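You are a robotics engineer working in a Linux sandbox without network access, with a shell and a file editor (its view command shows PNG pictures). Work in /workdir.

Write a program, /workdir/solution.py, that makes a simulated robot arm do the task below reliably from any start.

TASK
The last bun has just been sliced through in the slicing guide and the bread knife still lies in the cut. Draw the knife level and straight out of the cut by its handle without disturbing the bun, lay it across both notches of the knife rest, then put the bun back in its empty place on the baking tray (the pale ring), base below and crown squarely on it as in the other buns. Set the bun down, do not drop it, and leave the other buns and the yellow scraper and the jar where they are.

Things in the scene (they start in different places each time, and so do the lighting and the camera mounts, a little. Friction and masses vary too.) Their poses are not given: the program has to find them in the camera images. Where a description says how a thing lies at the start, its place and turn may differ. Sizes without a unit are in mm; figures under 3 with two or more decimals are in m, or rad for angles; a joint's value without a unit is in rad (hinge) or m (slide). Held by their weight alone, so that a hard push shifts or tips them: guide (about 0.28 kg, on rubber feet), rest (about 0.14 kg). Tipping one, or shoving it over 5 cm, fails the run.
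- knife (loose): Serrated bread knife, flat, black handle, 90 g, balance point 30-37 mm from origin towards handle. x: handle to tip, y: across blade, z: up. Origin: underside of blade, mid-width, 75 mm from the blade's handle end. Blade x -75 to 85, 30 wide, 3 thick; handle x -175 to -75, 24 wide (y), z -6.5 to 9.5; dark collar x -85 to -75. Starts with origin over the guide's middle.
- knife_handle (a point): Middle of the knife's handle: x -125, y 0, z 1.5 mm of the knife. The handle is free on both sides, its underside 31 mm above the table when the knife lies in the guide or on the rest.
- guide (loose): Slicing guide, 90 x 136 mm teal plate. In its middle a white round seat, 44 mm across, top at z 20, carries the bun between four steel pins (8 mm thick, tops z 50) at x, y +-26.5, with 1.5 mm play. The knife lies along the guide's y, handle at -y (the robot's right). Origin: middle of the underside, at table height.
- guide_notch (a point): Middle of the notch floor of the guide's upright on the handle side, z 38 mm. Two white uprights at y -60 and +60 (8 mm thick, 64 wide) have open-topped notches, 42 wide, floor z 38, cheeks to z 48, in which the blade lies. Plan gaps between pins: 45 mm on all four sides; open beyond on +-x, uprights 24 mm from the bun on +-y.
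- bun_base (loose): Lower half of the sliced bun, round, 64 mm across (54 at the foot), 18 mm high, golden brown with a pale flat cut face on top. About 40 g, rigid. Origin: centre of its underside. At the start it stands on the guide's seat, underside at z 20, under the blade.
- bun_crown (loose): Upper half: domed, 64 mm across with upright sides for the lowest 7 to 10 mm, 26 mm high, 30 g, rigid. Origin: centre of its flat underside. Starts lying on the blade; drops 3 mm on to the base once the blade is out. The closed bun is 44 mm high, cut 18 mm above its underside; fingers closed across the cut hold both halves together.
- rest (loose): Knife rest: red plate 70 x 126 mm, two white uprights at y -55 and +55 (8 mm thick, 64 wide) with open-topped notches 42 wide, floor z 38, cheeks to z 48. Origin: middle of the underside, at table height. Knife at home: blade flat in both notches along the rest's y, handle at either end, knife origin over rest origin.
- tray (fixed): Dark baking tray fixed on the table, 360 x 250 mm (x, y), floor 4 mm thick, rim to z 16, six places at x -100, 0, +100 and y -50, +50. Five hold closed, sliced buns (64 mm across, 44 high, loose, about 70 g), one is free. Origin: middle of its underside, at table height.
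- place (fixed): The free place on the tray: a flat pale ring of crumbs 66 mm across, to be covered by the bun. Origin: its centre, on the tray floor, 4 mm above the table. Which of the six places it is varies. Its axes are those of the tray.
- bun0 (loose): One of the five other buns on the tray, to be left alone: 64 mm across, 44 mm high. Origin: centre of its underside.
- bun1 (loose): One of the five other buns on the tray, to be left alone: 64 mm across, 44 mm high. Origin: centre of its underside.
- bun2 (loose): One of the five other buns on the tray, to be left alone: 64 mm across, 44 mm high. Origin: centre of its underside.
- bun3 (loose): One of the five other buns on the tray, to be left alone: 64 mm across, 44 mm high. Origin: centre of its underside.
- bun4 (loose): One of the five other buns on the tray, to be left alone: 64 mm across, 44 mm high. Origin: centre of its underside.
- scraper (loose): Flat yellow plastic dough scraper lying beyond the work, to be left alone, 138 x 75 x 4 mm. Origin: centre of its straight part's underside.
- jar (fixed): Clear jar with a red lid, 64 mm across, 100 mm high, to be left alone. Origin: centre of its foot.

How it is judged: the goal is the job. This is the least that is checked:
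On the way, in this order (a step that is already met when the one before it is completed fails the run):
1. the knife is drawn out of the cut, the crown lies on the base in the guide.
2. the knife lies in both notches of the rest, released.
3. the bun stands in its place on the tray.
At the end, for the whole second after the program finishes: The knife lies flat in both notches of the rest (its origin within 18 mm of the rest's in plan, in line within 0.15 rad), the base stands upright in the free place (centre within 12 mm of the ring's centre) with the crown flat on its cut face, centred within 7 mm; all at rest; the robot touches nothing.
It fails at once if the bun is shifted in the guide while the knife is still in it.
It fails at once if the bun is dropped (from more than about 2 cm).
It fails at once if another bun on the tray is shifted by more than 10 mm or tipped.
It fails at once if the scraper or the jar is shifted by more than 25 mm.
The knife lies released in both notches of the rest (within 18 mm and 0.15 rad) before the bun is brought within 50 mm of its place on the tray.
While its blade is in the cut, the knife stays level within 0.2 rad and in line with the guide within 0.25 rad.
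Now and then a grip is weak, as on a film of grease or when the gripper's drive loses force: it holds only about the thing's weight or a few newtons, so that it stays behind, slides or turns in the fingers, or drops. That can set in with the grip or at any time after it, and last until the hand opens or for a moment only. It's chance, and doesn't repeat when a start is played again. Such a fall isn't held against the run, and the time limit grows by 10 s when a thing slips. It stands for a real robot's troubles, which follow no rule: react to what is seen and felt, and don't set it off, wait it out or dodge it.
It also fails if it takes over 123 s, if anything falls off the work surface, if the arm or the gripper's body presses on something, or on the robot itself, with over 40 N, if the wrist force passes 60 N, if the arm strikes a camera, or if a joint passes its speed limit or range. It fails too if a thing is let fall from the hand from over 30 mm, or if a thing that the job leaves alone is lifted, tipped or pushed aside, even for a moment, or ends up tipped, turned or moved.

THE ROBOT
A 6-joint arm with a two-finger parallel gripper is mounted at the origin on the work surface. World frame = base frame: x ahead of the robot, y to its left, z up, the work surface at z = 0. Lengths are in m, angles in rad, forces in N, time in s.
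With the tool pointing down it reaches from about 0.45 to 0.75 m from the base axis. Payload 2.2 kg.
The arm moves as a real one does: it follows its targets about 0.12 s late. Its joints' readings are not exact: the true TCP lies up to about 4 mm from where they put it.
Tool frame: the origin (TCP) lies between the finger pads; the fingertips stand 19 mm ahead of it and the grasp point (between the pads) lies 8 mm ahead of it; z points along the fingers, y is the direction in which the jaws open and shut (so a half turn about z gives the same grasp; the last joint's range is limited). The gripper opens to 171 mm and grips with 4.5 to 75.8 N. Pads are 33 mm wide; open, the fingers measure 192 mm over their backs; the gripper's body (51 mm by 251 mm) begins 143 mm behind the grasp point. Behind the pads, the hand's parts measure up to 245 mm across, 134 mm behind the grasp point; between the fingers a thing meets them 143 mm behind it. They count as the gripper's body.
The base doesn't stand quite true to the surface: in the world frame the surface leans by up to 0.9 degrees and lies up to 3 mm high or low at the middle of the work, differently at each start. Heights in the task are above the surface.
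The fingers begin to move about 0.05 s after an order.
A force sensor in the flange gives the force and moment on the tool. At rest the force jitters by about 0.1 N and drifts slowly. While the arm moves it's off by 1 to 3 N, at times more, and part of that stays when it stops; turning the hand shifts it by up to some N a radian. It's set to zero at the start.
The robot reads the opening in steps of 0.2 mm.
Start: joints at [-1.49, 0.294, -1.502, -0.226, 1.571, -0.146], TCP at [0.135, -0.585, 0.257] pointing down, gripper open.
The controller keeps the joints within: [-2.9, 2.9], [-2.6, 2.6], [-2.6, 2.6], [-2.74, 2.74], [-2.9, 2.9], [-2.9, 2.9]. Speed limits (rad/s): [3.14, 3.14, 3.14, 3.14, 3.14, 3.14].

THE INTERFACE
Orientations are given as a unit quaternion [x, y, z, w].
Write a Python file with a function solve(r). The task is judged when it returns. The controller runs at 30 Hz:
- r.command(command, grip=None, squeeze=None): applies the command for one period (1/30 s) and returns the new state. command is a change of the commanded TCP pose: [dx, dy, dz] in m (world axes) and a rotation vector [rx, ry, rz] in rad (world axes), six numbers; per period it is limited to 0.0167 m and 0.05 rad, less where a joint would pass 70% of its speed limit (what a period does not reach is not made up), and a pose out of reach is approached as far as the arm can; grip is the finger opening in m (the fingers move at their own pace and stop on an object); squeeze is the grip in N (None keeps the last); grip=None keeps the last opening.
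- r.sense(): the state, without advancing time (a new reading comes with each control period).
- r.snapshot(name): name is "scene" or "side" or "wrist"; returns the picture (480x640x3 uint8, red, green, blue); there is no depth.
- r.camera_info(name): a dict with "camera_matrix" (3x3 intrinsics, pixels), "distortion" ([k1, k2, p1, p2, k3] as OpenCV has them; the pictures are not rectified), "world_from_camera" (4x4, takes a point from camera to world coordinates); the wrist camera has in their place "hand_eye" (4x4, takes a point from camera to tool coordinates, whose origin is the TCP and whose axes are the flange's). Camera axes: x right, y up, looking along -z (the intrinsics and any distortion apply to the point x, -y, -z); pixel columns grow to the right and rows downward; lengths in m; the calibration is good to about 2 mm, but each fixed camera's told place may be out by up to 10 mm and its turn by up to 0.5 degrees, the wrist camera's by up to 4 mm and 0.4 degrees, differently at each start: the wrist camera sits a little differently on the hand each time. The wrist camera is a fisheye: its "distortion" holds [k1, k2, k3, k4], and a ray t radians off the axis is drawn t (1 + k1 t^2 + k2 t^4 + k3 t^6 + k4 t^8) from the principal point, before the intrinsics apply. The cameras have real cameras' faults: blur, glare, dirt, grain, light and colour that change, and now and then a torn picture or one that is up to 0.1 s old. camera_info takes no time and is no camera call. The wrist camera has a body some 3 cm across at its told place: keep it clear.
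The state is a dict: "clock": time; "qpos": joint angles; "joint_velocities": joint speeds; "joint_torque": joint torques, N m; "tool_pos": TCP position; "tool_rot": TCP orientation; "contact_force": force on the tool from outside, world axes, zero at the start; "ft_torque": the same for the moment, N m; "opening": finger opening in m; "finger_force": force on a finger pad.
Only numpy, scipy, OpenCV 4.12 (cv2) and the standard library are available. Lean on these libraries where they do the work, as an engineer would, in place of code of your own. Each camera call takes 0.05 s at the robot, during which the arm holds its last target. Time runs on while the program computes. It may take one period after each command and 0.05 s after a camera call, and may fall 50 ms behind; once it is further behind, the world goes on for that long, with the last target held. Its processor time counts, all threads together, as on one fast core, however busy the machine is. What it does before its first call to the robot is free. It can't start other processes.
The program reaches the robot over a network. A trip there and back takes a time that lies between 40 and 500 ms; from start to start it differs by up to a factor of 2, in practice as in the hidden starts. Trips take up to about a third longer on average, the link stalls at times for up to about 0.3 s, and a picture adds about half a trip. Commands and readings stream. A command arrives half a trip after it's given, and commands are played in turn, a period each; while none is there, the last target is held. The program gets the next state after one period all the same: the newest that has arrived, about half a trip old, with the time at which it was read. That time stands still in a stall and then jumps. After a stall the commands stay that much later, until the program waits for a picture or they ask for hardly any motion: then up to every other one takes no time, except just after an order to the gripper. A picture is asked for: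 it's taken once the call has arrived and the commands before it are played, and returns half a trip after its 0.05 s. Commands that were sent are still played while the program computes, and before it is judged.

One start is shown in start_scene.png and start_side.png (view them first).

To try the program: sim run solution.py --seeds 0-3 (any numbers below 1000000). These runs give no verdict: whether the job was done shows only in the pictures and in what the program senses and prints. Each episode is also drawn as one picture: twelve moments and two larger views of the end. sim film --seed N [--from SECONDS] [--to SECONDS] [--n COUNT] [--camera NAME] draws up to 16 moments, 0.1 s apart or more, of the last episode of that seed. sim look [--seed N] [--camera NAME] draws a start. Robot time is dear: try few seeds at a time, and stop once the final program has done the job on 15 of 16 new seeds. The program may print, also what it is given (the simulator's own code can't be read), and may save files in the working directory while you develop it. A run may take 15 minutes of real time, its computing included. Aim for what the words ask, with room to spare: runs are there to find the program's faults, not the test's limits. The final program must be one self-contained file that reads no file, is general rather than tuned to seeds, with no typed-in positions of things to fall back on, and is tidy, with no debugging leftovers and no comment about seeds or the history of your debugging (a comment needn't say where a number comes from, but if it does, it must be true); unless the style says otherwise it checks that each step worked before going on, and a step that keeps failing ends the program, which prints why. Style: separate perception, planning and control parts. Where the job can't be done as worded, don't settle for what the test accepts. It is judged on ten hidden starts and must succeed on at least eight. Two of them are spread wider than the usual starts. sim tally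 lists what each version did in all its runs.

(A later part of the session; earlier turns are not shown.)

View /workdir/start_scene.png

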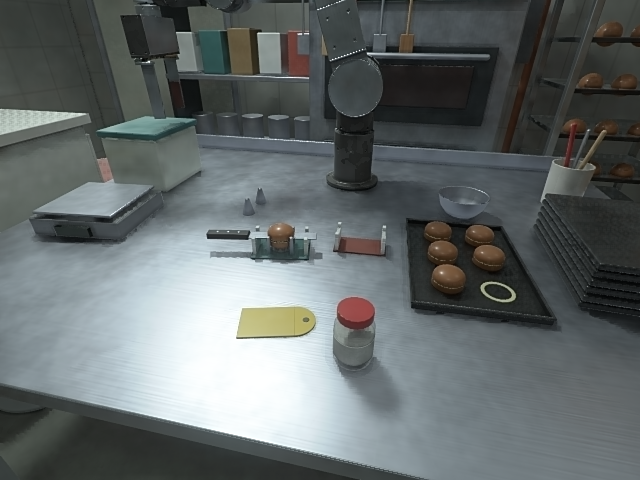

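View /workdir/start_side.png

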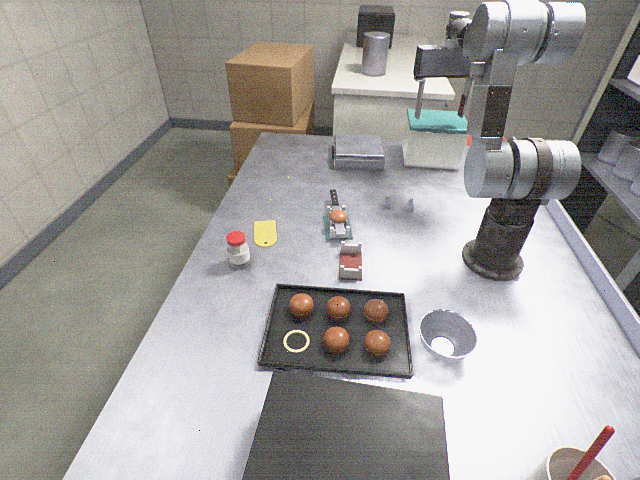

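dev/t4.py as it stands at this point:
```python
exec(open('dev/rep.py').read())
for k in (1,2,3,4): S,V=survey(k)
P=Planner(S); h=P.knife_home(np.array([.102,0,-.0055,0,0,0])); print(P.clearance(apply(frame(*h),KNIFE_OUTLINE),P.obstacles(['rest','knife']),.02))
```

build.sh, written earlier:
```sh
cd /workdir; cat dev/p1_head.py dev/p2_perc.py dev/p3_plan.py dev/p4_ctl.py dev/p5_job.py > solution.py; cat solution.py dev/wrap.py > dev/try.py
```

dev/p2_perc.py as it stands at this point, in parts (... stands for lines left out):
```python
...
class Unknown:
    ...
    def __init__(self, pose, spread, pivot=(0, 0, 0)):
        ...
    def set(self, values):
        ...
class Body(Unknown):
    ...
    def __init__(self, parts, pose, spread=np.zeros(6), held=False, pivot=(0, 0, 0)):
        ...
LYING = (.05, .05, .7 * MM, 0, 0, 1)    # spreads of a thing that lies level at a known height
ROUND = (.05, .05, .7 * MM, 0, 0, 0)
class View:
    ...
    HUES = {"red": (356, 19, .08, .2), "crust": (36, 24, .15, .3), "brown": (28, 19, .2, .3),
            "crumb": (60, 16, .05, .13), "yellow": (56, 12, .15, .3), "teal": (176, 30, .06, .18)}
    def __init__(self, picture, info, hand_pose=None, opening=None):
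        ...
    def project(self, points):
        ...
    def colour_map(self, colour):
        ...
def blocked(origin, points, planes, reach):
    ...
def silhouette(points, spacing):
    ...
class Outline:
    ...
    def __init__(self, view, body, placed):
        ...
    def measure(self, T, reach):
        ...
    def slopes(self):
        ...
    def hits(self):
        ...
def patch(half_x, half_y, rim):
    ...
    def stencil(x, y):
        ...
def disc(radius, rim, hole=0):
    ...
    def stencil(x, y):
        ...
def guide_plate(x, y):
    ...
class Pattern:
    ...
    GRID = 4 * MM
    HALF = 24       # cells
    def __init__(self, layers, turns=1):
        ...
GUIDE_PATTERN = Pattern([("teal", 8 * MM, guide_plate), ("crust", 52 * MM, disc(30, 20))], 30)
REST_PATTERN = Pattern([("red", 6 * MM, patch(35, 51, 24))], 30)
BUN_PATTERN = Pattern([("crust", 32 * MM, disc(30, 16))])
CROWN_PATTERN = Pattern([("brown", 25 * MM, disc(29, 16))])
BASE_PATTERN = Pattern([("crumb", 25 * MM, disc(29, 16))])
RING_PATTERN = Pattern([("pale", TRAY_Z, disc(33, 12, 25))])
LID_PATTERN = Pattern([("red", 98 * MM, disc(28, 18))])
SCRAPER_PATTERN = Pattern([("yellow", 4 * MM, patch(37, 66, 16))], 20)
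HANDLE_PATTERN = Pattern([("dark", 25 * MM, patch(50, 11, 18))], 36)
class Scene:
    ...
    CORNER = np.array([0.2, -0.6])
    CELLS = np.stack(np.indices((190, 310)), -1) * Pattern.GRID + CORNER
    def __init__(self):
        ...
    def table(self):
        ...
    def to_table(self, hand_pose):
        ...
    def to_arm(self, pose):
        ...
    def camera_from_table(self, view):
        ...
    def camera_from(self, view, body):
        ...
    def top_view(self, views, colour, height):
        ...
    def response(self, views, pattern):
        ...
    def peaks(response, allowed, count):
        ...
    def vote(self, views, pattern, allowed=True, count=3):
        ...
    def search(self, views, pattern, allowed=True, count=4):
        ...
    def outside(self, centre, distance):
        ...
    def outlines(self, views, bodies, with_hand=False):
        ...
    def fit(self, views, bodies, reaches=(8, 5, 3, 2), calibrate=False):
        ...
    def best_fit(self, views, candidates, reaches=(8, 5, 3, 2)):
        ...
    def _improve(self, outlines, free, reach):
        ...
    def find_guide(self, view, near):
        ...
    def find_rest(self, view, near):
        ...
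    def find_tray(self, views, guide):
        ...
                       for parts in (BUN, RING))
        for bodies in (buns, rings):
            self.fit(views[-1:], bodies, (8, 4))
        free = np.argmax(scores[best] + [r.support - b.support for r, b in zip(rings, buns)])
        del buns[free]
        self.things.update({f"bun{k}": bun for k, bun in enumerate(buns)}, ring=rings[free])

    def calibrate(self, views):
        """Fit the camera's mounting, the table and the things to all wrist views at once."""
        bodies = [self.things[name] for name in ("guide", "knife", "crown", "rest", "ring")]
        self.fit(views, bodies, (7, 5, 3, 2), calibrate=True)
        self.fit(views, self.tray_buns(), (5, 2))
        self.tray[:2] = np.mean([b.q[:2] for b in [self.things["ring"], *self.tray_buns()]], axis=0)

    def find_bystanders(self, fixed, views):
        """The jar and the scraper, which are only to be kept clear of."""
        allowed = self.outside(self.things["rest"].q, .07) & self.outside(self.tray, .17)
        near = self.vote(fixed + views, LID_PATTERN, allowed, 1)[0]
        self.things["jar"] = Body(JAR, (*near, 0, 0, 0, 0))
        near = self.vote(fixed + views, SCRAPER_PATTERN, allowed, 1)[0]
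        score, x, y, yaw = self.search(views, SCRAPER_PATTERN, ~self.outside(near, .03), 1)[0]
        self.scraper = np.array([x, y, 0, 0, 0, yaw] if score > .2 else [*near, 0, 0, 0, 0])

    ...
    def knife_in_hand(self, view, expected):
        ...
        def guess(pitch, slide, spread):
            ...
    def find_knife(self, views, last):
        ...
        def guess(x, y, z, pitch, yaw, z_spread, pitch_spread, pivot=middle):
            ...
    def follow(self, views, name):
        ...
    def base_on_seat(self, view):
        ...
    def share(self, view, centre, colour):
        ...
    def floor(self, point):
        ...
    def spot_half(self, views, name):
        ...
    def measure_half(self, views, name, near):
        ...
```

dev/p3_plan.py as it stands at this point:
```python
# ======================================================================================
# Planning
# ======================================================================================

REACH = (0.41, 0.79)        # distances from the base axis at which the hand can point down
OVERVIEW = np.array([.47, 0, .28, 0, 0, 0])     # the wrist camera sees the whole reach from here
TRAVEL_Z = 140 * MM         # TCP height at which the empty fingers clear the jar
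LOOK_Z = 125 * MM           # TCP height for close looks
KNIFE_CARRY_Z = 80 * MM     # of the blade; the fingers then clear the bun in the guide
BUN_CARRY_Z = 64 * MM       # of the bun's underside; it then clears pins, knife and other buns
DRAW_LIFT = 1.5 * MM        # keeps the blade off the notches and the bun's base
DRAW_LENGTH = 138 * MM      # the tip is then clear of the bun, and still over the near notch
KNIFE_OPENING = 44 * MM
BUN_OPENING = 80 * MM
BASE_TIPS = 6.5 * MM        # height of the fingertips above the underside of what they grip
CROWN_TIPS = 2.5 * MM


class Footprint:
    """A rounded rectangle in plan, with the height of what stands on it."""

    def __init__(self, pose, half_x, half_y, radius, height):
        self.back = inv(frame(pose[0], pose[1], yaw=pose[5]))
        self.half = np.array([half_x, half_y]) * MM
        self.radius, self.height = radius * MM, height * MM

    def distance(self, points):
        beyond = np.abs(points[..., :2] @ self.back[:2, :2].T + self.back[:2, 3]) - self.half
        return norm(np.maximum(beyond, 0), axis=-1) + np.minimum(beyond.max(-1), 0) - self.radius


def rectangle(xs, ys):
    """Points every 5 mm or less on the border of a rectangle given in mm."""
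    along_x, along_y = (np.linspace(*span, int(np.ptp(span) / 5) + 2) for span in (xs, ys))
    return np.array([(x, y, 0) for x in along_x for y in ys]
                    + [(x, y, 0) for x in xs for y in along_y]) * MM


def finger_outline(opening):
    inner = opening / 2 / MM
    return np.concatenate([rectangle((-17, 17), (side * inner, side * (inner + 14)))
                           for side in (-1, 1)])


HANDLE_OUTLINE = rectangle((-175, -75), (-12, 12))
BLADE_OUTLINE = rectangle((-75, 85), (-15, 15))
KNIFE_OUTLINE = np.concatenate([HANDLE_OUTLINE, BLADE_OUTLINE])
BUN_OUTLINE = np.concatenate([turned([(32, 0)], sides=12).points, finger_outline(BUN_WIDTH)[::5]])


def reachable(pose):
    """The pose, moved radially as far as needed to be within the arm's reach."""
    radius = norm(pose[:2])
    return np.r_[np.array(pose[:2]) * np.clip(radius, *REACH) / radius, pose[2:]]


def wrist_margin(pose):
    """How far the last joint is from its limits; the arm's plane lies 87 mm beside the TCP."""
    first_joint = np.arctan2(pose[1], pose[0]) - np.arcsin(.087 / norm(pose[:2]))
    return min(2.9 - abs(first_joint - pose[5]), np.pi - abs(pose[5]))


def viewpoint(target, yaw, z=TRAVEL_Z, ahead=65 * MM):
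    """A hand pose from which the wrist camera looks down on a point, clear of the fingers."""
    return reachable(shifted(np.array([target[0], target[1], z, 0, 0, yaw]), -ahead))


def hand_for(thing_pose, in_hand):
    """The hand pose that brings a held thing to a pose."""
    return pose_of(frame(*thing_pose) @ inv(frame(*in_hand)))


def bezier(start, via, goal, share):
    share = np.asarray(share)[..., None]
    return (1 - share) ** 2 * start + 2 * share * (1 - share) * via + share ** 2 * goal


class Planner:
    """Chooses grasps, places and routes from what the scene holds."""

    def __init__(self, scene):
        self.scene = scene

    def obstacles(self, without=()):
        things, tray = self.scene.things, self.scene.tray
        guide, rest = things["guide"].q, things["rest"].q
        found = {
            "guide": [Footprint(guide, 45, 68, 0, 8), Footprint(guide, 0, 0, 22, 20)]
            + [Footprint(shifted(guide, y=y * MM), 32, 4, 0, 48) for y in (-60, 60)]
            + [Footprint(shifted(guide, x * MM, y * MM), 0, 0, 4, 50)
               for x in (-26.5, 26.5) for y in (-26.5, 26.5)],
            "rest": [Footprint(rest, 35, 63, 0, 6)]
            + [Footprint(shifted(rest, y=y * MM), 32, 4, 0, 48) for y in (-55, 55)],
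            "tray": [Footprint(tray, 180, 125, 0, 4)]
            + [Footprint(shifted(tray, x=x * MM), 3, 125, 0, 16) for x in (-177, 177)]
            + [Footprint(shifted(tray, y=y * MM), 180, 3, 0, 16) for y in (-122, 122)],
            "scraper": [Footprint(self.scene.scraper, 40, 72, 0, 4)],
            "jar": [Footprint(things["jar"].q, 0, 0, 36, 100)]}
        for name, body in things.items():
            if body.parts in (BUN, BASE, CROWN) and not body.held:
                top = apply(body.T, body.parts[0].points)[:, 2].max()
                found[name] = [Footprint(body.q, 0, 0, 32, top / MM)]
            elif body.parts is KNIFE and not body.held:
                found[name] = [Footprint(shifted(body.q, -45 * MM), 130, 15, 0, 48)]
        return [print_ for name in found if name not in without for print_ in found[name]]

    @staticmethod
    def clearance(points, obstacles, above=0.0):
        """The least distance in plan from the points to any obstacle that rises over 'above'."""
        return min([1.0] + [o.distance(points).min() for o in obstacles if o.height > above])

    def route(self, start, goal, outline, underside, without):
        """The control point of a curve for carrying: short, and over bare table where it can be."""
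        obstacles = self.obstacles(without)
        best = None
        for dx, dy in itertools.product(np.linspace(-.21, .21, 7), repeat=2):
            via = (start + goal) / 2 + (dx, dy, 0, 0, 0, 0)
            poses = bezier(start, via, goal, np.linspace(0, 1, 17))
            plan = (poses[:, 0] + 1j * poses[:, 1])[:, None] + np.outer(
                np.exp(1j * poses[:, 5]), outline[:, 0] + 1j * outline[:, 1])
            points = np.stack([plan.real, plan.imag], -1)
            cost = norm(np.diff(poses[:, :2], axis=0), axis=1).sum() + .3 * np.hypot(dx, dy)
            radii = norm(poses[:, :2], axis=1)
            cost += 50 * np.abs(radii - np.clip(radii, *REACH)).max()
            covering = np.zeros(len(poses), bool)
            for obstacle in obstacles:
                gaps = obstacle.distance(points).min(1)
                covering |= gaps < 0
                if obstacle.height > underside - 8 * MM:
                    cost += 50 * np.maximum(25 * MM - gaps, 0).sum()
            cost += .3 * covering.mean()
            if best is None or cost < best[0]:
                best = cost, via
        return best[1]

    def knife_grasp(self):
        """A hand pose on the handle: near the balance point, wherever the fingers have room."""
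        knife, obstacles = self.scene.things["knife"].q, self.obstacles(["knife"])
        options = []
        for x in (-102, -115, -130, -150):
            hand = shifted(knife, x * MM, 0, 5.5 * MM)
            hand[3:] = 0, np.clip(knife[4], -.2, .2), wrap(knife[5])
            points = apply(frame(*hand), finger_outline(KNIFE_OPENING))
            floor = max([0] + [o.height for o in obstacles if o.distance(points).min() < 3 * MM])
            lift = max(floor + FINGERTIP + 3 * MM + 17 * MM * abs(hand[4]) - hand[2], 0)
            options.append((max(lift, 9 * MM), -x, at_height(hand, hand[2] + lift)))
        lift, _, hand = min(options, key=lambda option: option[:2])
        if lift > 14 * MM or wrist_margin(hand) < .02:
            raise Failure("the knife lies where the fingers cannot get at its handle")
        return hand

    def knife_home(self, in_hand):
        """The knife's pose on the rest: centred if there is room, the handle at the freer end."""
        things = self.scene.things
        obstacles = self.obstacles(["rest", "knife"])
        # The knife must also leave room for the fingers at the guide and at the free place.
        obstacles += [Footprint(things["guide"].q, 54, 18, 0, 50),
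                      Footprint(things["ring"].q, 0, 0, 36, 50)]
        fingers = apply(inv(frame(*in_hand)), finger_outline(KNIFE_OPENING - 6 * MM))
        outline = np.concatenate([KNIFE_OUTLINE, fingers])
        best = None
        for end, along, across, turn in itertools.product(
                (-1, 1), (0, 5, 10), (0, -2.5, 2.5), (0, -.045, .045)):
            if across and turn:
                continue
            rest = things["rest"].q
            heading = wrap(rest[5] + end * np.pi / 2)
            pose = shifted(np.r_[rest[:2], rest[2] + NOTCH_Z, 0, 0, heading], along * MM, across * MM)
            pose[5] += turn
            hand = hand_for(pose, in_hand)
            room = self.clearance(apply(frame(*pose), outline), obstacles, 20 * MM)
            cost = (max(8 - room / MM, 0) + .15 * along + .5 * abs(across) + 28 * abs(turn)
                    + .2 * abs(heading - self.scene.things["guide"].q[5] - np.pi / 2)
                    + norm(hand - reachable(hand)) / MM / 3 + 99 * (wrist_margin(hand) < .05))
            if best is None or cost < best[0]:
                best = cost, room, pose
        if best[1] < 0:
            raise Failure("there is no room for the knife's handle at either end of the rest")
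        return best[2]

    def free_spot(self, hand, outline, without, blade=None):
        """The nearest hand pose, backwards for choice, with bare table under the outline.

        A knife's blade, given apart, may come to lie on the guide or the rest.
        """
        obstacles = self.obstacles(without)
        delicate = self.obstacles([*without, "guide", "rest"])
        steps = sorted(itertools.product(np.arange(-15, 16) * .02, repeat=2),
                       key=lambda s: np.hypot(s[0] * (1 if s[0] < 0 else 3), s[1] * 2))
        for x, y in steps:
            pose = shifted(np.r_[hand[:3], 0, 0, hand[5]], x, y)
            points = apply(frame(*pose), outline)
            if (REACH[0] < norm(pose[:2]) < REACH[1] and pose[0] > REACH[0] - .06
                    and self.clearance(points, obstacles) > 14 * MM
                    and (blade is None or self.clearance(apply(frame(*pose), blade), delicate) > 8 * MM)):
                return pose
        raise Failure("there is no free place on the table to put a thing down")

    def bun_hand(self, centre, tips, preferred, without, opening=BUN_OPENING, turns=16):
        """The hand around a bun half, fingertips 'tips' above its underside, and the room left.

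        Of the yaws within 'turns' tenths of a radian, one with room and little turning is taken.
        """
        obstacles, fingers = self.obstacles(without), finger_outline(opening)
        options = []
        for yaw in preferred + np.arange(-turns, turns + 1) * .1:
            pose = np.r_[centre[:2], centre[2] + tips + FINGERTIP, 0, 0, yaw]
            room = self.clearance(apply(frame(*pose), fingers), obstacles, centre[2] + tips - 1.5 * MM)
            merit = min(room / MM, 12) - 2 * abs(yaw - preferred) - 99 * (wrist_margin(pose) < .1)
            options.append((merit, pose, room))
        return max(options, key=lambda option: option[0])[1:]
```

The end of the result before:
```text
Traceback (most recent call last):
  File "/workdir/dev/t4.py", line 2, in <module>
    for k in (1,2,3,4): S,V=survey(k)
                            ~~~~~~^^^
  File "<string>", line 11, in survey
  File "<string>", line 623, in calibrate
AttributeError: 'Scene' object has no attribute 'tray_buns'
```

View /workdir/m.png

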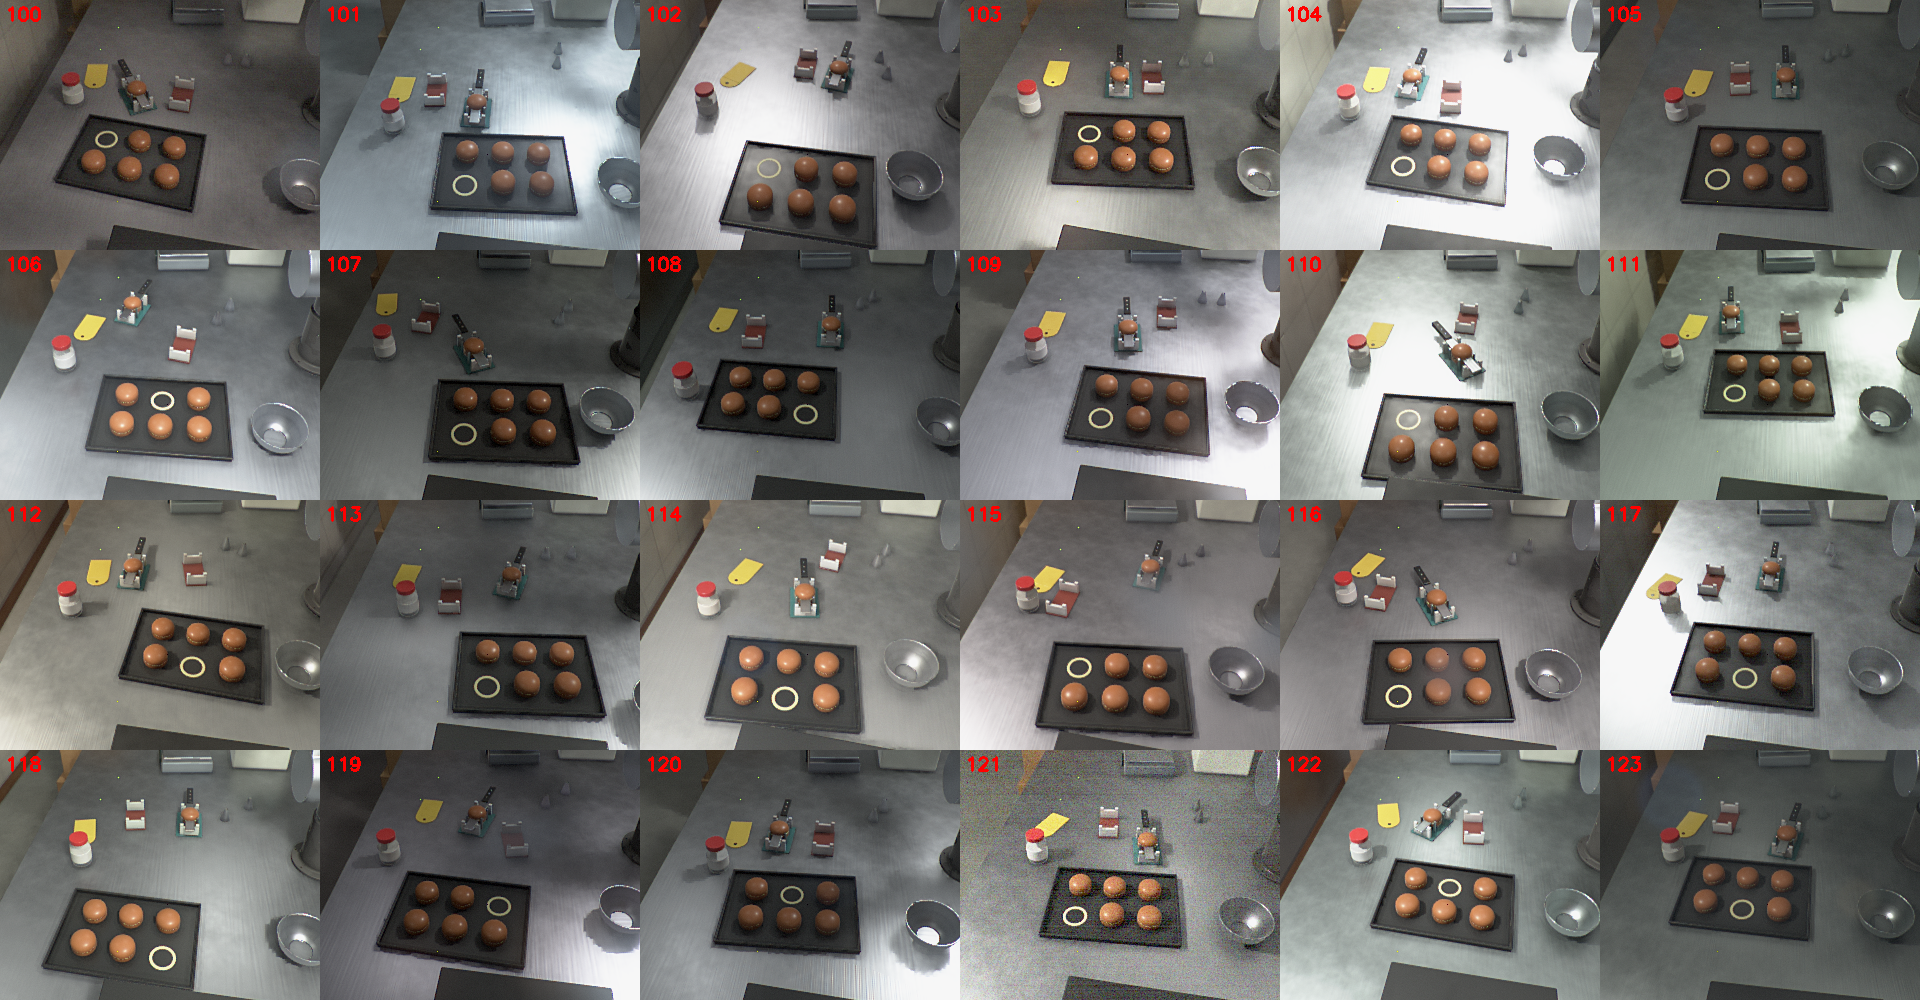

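```bash
cd /workdir; python3 - <<'E'
p='/workdir/dev/p2_perc.py'; s=open(p).read()
s=s.replace('''    def calibrate(''','''    def tray_buns(self):
        return [self.things[f"bun{k}"] for k in range(5)]

    def calibrate(''').replace("self.outside(self.tray, .17)","self.outside(self.tray, .14)")
open(p,'w').write(s)
E
sed -i 's/LOOK_Z = 125 \* MM /LOOK_Z = 132 * MM /' dev/p3_plan.py; sh dev/build.sh; python3 dev/t4.py;  sim run dev/try.py --seeds 0; sim run dev/try.py --seeds 6
```

```text
1 votes [ 0.568 -0.032] [ 0.696 -0.06 ] 0.75 0.72 [0.764 0.08 ] [ 0.796  -0.132  -0.4712]
2 votes [0.444 0.08 ] [0.668 0.012] 0.56 0.01 [0.8  0.04] [ 0.76  -0.084  0.   ]
3 votes [0.608 0.012] [ 0.388 -0.192] 0.0 0.6 [0.808 0.092] [ 0.732  -0.044   0.1571]
4 votes [ 0.508 -0.124] [0.552 0.056] 0.77 0.68 [0.812 0.112] [ 0.764  -0.088  -0.3142]
0.008956816159180432
seed 0: ran (58.16 s, 2.88 s of it while the program computed)
  peaks (forces smoothed over 0.04 s; joint_speed as a share of its limit): {'wrist_N': 6.84, 'joint_speed': 0.46}
  printed:
        10.4 find_rest [0.668 0.012] 0.57
        12.7 find_guide [0.444 0.08 ] 0.65
        12.7 calibrate mount [-1.4548 -1.8938  0.2841  2.903   7.4767 -0.3749] lean [-1.0033  0.1035  0.9903] level [ 1.489   3.7073 -1.7023]
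          ring [0.52   0.3939 0.0041 0.    ] 0.50
          rest [ 0.672   0.0114  0.0001 -0.2228] 0.65
          knife [0.4505 0.073  0.0378 2.2857] 0.64
          guide [ 0.4503  0.0735 -0.0001  0.7133] 0.56
     12.7 s  found the guide, the knife, the rest and the free place
        18.1 close 0.0239 8.1
        19.1 close 0.0340 0.0
     19.1 s  knife: the fingers did not close on it; letting go to grip it afresh
        24.2 find_knife [0.4505 0.0724 0.0379 0.     0.     2.2871] 0.64
        24.2 knife_is_home False [-0.2295  0.0106  0.0378  0.      0.      2.5099] 0.64 0.65
        29.3 close 0.0238 44.9
        31.3 knife_in_hand [-0.7593  0.2197 -1.3841  0.     17.9128  0.1156] 0.77
        35.1 knife_in_hand [ -0.719   -0.2408   2.869    0.     -20.0088  -3.2409] 0.51
        35.1 share crumb 0.0
        35.1 share brown 0.5904849171638489
     35.1 s  the knife is out of the cut
        37.2 knife_in_hand [ -0.6389  -0.2392   2.4077   0.     -15.962   -3.4669] 0.48
        37.2 knife_home [ 0.     -0.      0.038   0.      0.      1.5708]
        39.7 knife_in_hand [-0.8353  0.3976  0.0386  0.      0.0173  2.254 ] 0.55
        39.7 knife_home [ 0.     -0.      0.038   0.      0.      1.5708]
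        44.5 set_down True dz -1.7
        47.2 knife_is_home True [0.0005 0.0013 0.0379 0.     0.     1.5711] 0.70 0.64
        47.2 knife_is_home True [0.0005 0.0013 0.0379 0.     0.     1.5711] 0.70 0.64
     47.2 s  the knife lies on the rest
        49.8 share brown 0.36686137318611145
        56.4 share brown 0.4954071640968323
        56.4 share brown 0.07783244550228119
        56.4 share brown 0.0
        56.4 share brown 0.3893095850944519
        56.4 share brown 0.3246157765388489
        56.4 share brown 0.0
        56.4 share brown 0.3917882740497589
        56.4 share brown 0.09871011227369308
        56.4 share brown 0.0
        56.4 share brown 0.09832902252674103
        56.4 share brown 0.04838033393025398
        56.4 share brown 0.0
        56.4 spot_half crown None
     56.4 s  stopping: the crown cannot be found lying the right way up
    record 5
seed 0 drawn, picture: /workdir/pics/film_13_0.png
1 run
seed 6: stopped at 123.01 s: out of time (123.01 s, 4.25 s of it while the program computed)
  peaks (forces smoothed over 0.04 s; joint_speed as a share of its limit): {'wrist_N': 13.17, 'joint_speed': 0.4}
  printed:
        10.8 find_rest [ 0.388 -0.192] 0.56
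        13.2 find_guide [0.608 0.012] 0.65
        13.2 calibrate mount [-0.6477 -0.5707  1.9142  2.9007  4.3657  0.8343] lean [ 2.4859 -2.0638  1.3995] level [1.9646 0.9662 5.6108]
          ring [0.5335 0.3724 0.0041 0.    ] 0.91
          rest [ 0.3875 -0.1847  0.0003  0.1482] 0.65
          knife [0.6121 0.0095 0.0378 1.4944] 0.79
          guide [ 0.6121  0.0097  0.0001 -0.0767] 0.62
     13.2 s  found the guide, the knife, the rest and the free place
        17.9 close 0.0238 45.0
        20.1 knife_in_hand [-0.1681 -0.0079  0.0074  0.     -0.051   0.3921] 0.64
        23.9 knife_in_hand [ 0.1645 -0.1114  0.1509  0.     -0.51   -0.0641] 0.66
        23.9 share crumb 0.0
        23.9 share brown 1.0
     23.9 s  the knife is out of the cut
        26.0 knife_in_hand [ 0.1035 -0.0867  0.095   0.     -0.2662 -0.2013] 0.57
        26.0 knife_home [0.     0.     0.038  0.     0.     1.5708]
        28.4 knife_in_hand [-0.3098  0.0994  0.0143  0.     -0.1118  1.3579] 0.68
        28.4 knife_home [0.     0.     0.038  0.     0.     1.5708]
        32.7 set_down True dz 0.6
        35.4 knife_is_home True [ 0.0003 -0.0007  0.0376  0.      0.      1.5707] 0.85 0.59
        35.4 knife_is_home True [ 0.0003 -0.0007  0.0376  0.      0.      1.5707] 0.85 0.59
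     35.4 s  the knife lies on the rest
        38.2 share brown 0.344809889793396
        44.6 share brown 0.7426497936248779
        44.6 share brown 0.9958528280258179
        44.6 share brown 0.0
        44.6 spot_half crown [0.612 0.004 0.    0.    0.    0.   ]
        47.5 measure_half crown [0.612  0.0084 0.038 ] ring [  78.5433 -363.9716   33.8453] 0.76
        47.5 share crumb 0.9476395845413208
        47.5 share crumb 0.07337561249732971
        47.5 share crumb 0.0
        47.5 share crumb 0.9522300958633423
        47.5 spot_half base [0.72 0.   0.   0.   0.   0.  ]
        49.5 measure_half base [ 0.7259 -0.0039 -0.    ] ring [ 192.4737 -376.3274   -4.1296] 0.33
        49.5 look_at_guide [ 0.1054 -1.7357 37.9339] 0.76 0.59
        55.7 close 0.0005 0.0
     55.7 s  bun: the fingers did not close on it; looking for its halves
        62.8 share brown 0.7932487726211548
        62.8 share brown 0.9948588609695435
        62.8 share brown 0.0
        62.8 spot_half crown [0.612 0.004 0.    0.    0.    0.   ]
        65.7 measure_half crown [0.612  0.0084 0.038 ] ring [  78.4923 -364.0175   33.9016] 0.76
        65.7 share crumb 0.9654018878936768
        65.7 share crumb 0.07681404799222946
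        65.7 share crumb 0.0
        65.7 share crumb 0.9536007046699524
        65.7 spot_half base [0.72 0.   0.   0.   0.   0.  ]
        67.7 measure_half base [ 0.7256 -0.0042  0.    ] ring [ 192.1261 -376.5526   -4.1012] 0.34
        74.1 close 0.0005 0.0
     74.1 s  bun: the fingers did not close on it; looking for its halves
        81.2 share brown 0.7906612157821655
        81.2 share brown 0.9870306849479675
        81.2 share brown 0.0
        81.2 spot_half crown [0.612 0.008 0.    0.    0.    0.   ]
        84.1 measure_half crown [0.6119 0.0084 0.038 ] ring [  78.4706 -364.0333   33.8897] 0.74
        84.1 share crumb 0.9467352032661438
        84.1 share crumb 0.07154121994972229
        84.1 share crumb 0.0
        84.1 share crumb 0.9606977701187134
        84.1 spot_half base [0.72 0.   0.   0.   0.   0.  ]
        86.1 measure_half base [ 0.7256 -0.0042  0.    ] ring [ 192.1792 -376.5745   -4.1079] 0.34
        92.5 close 0.0005 0.0
     92.5 s  bun: the fingers did not close on it; looking for its halves
        99.6 share brown 0.7602791786193848
        99.6 share brown 0.9909471273422241
        99.6 share brown 0.0
        99.6 spot_half crown [0.612 0.004 0.    0.    0.    0.   ]
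        102.5 measure_half crown [0.6119 0.0083 0.038 ] ring [  78.4655 -364.0533   33.9134] 0.77
        102.5 share crumb 0.9725615978240967
        102.5 share crumb 0.07407112419605255
        102.5 share crumb 0.0
        102.5 share crumb 0.9581751227378845
        102.5 spot_half base [0.72 0.   0.   0.   0.   0.  ]
        104.5 measure_half base [ 0.7254 -0.0044 -0.    ] ring [ 191.9184 -376.7375   -4.1147] 0.34
        110.9 close 0.0005 0.0
    110.9 s  bun: the fingers did not close on it; looking for its halves
        118.0 share brown 0.8221568465232849
        118.0 share brown 0.9887034296989441
        118.0 share brown 0.0
        118.0 spot_half crown [0.612 0.008 0.    0.    0.    0.   ]
        120.8 measure_half crown [0.6119 0.0084 0.038 ] ring [  78.4179 -364.003    33.9056] 0.75
        120.8 share crumb 0.9816219210624695
        120.8 share crumb 0.06567605584859848
        120.8 share crumb 0.0
        120.8 share crumb 0.9646322727203369
        120.8 spot_half base [0.72 0.   0.   0.   0.   0.  ]
seed 6 drawn, picture: /workdir/pics/film_14_6.png
1 run
```

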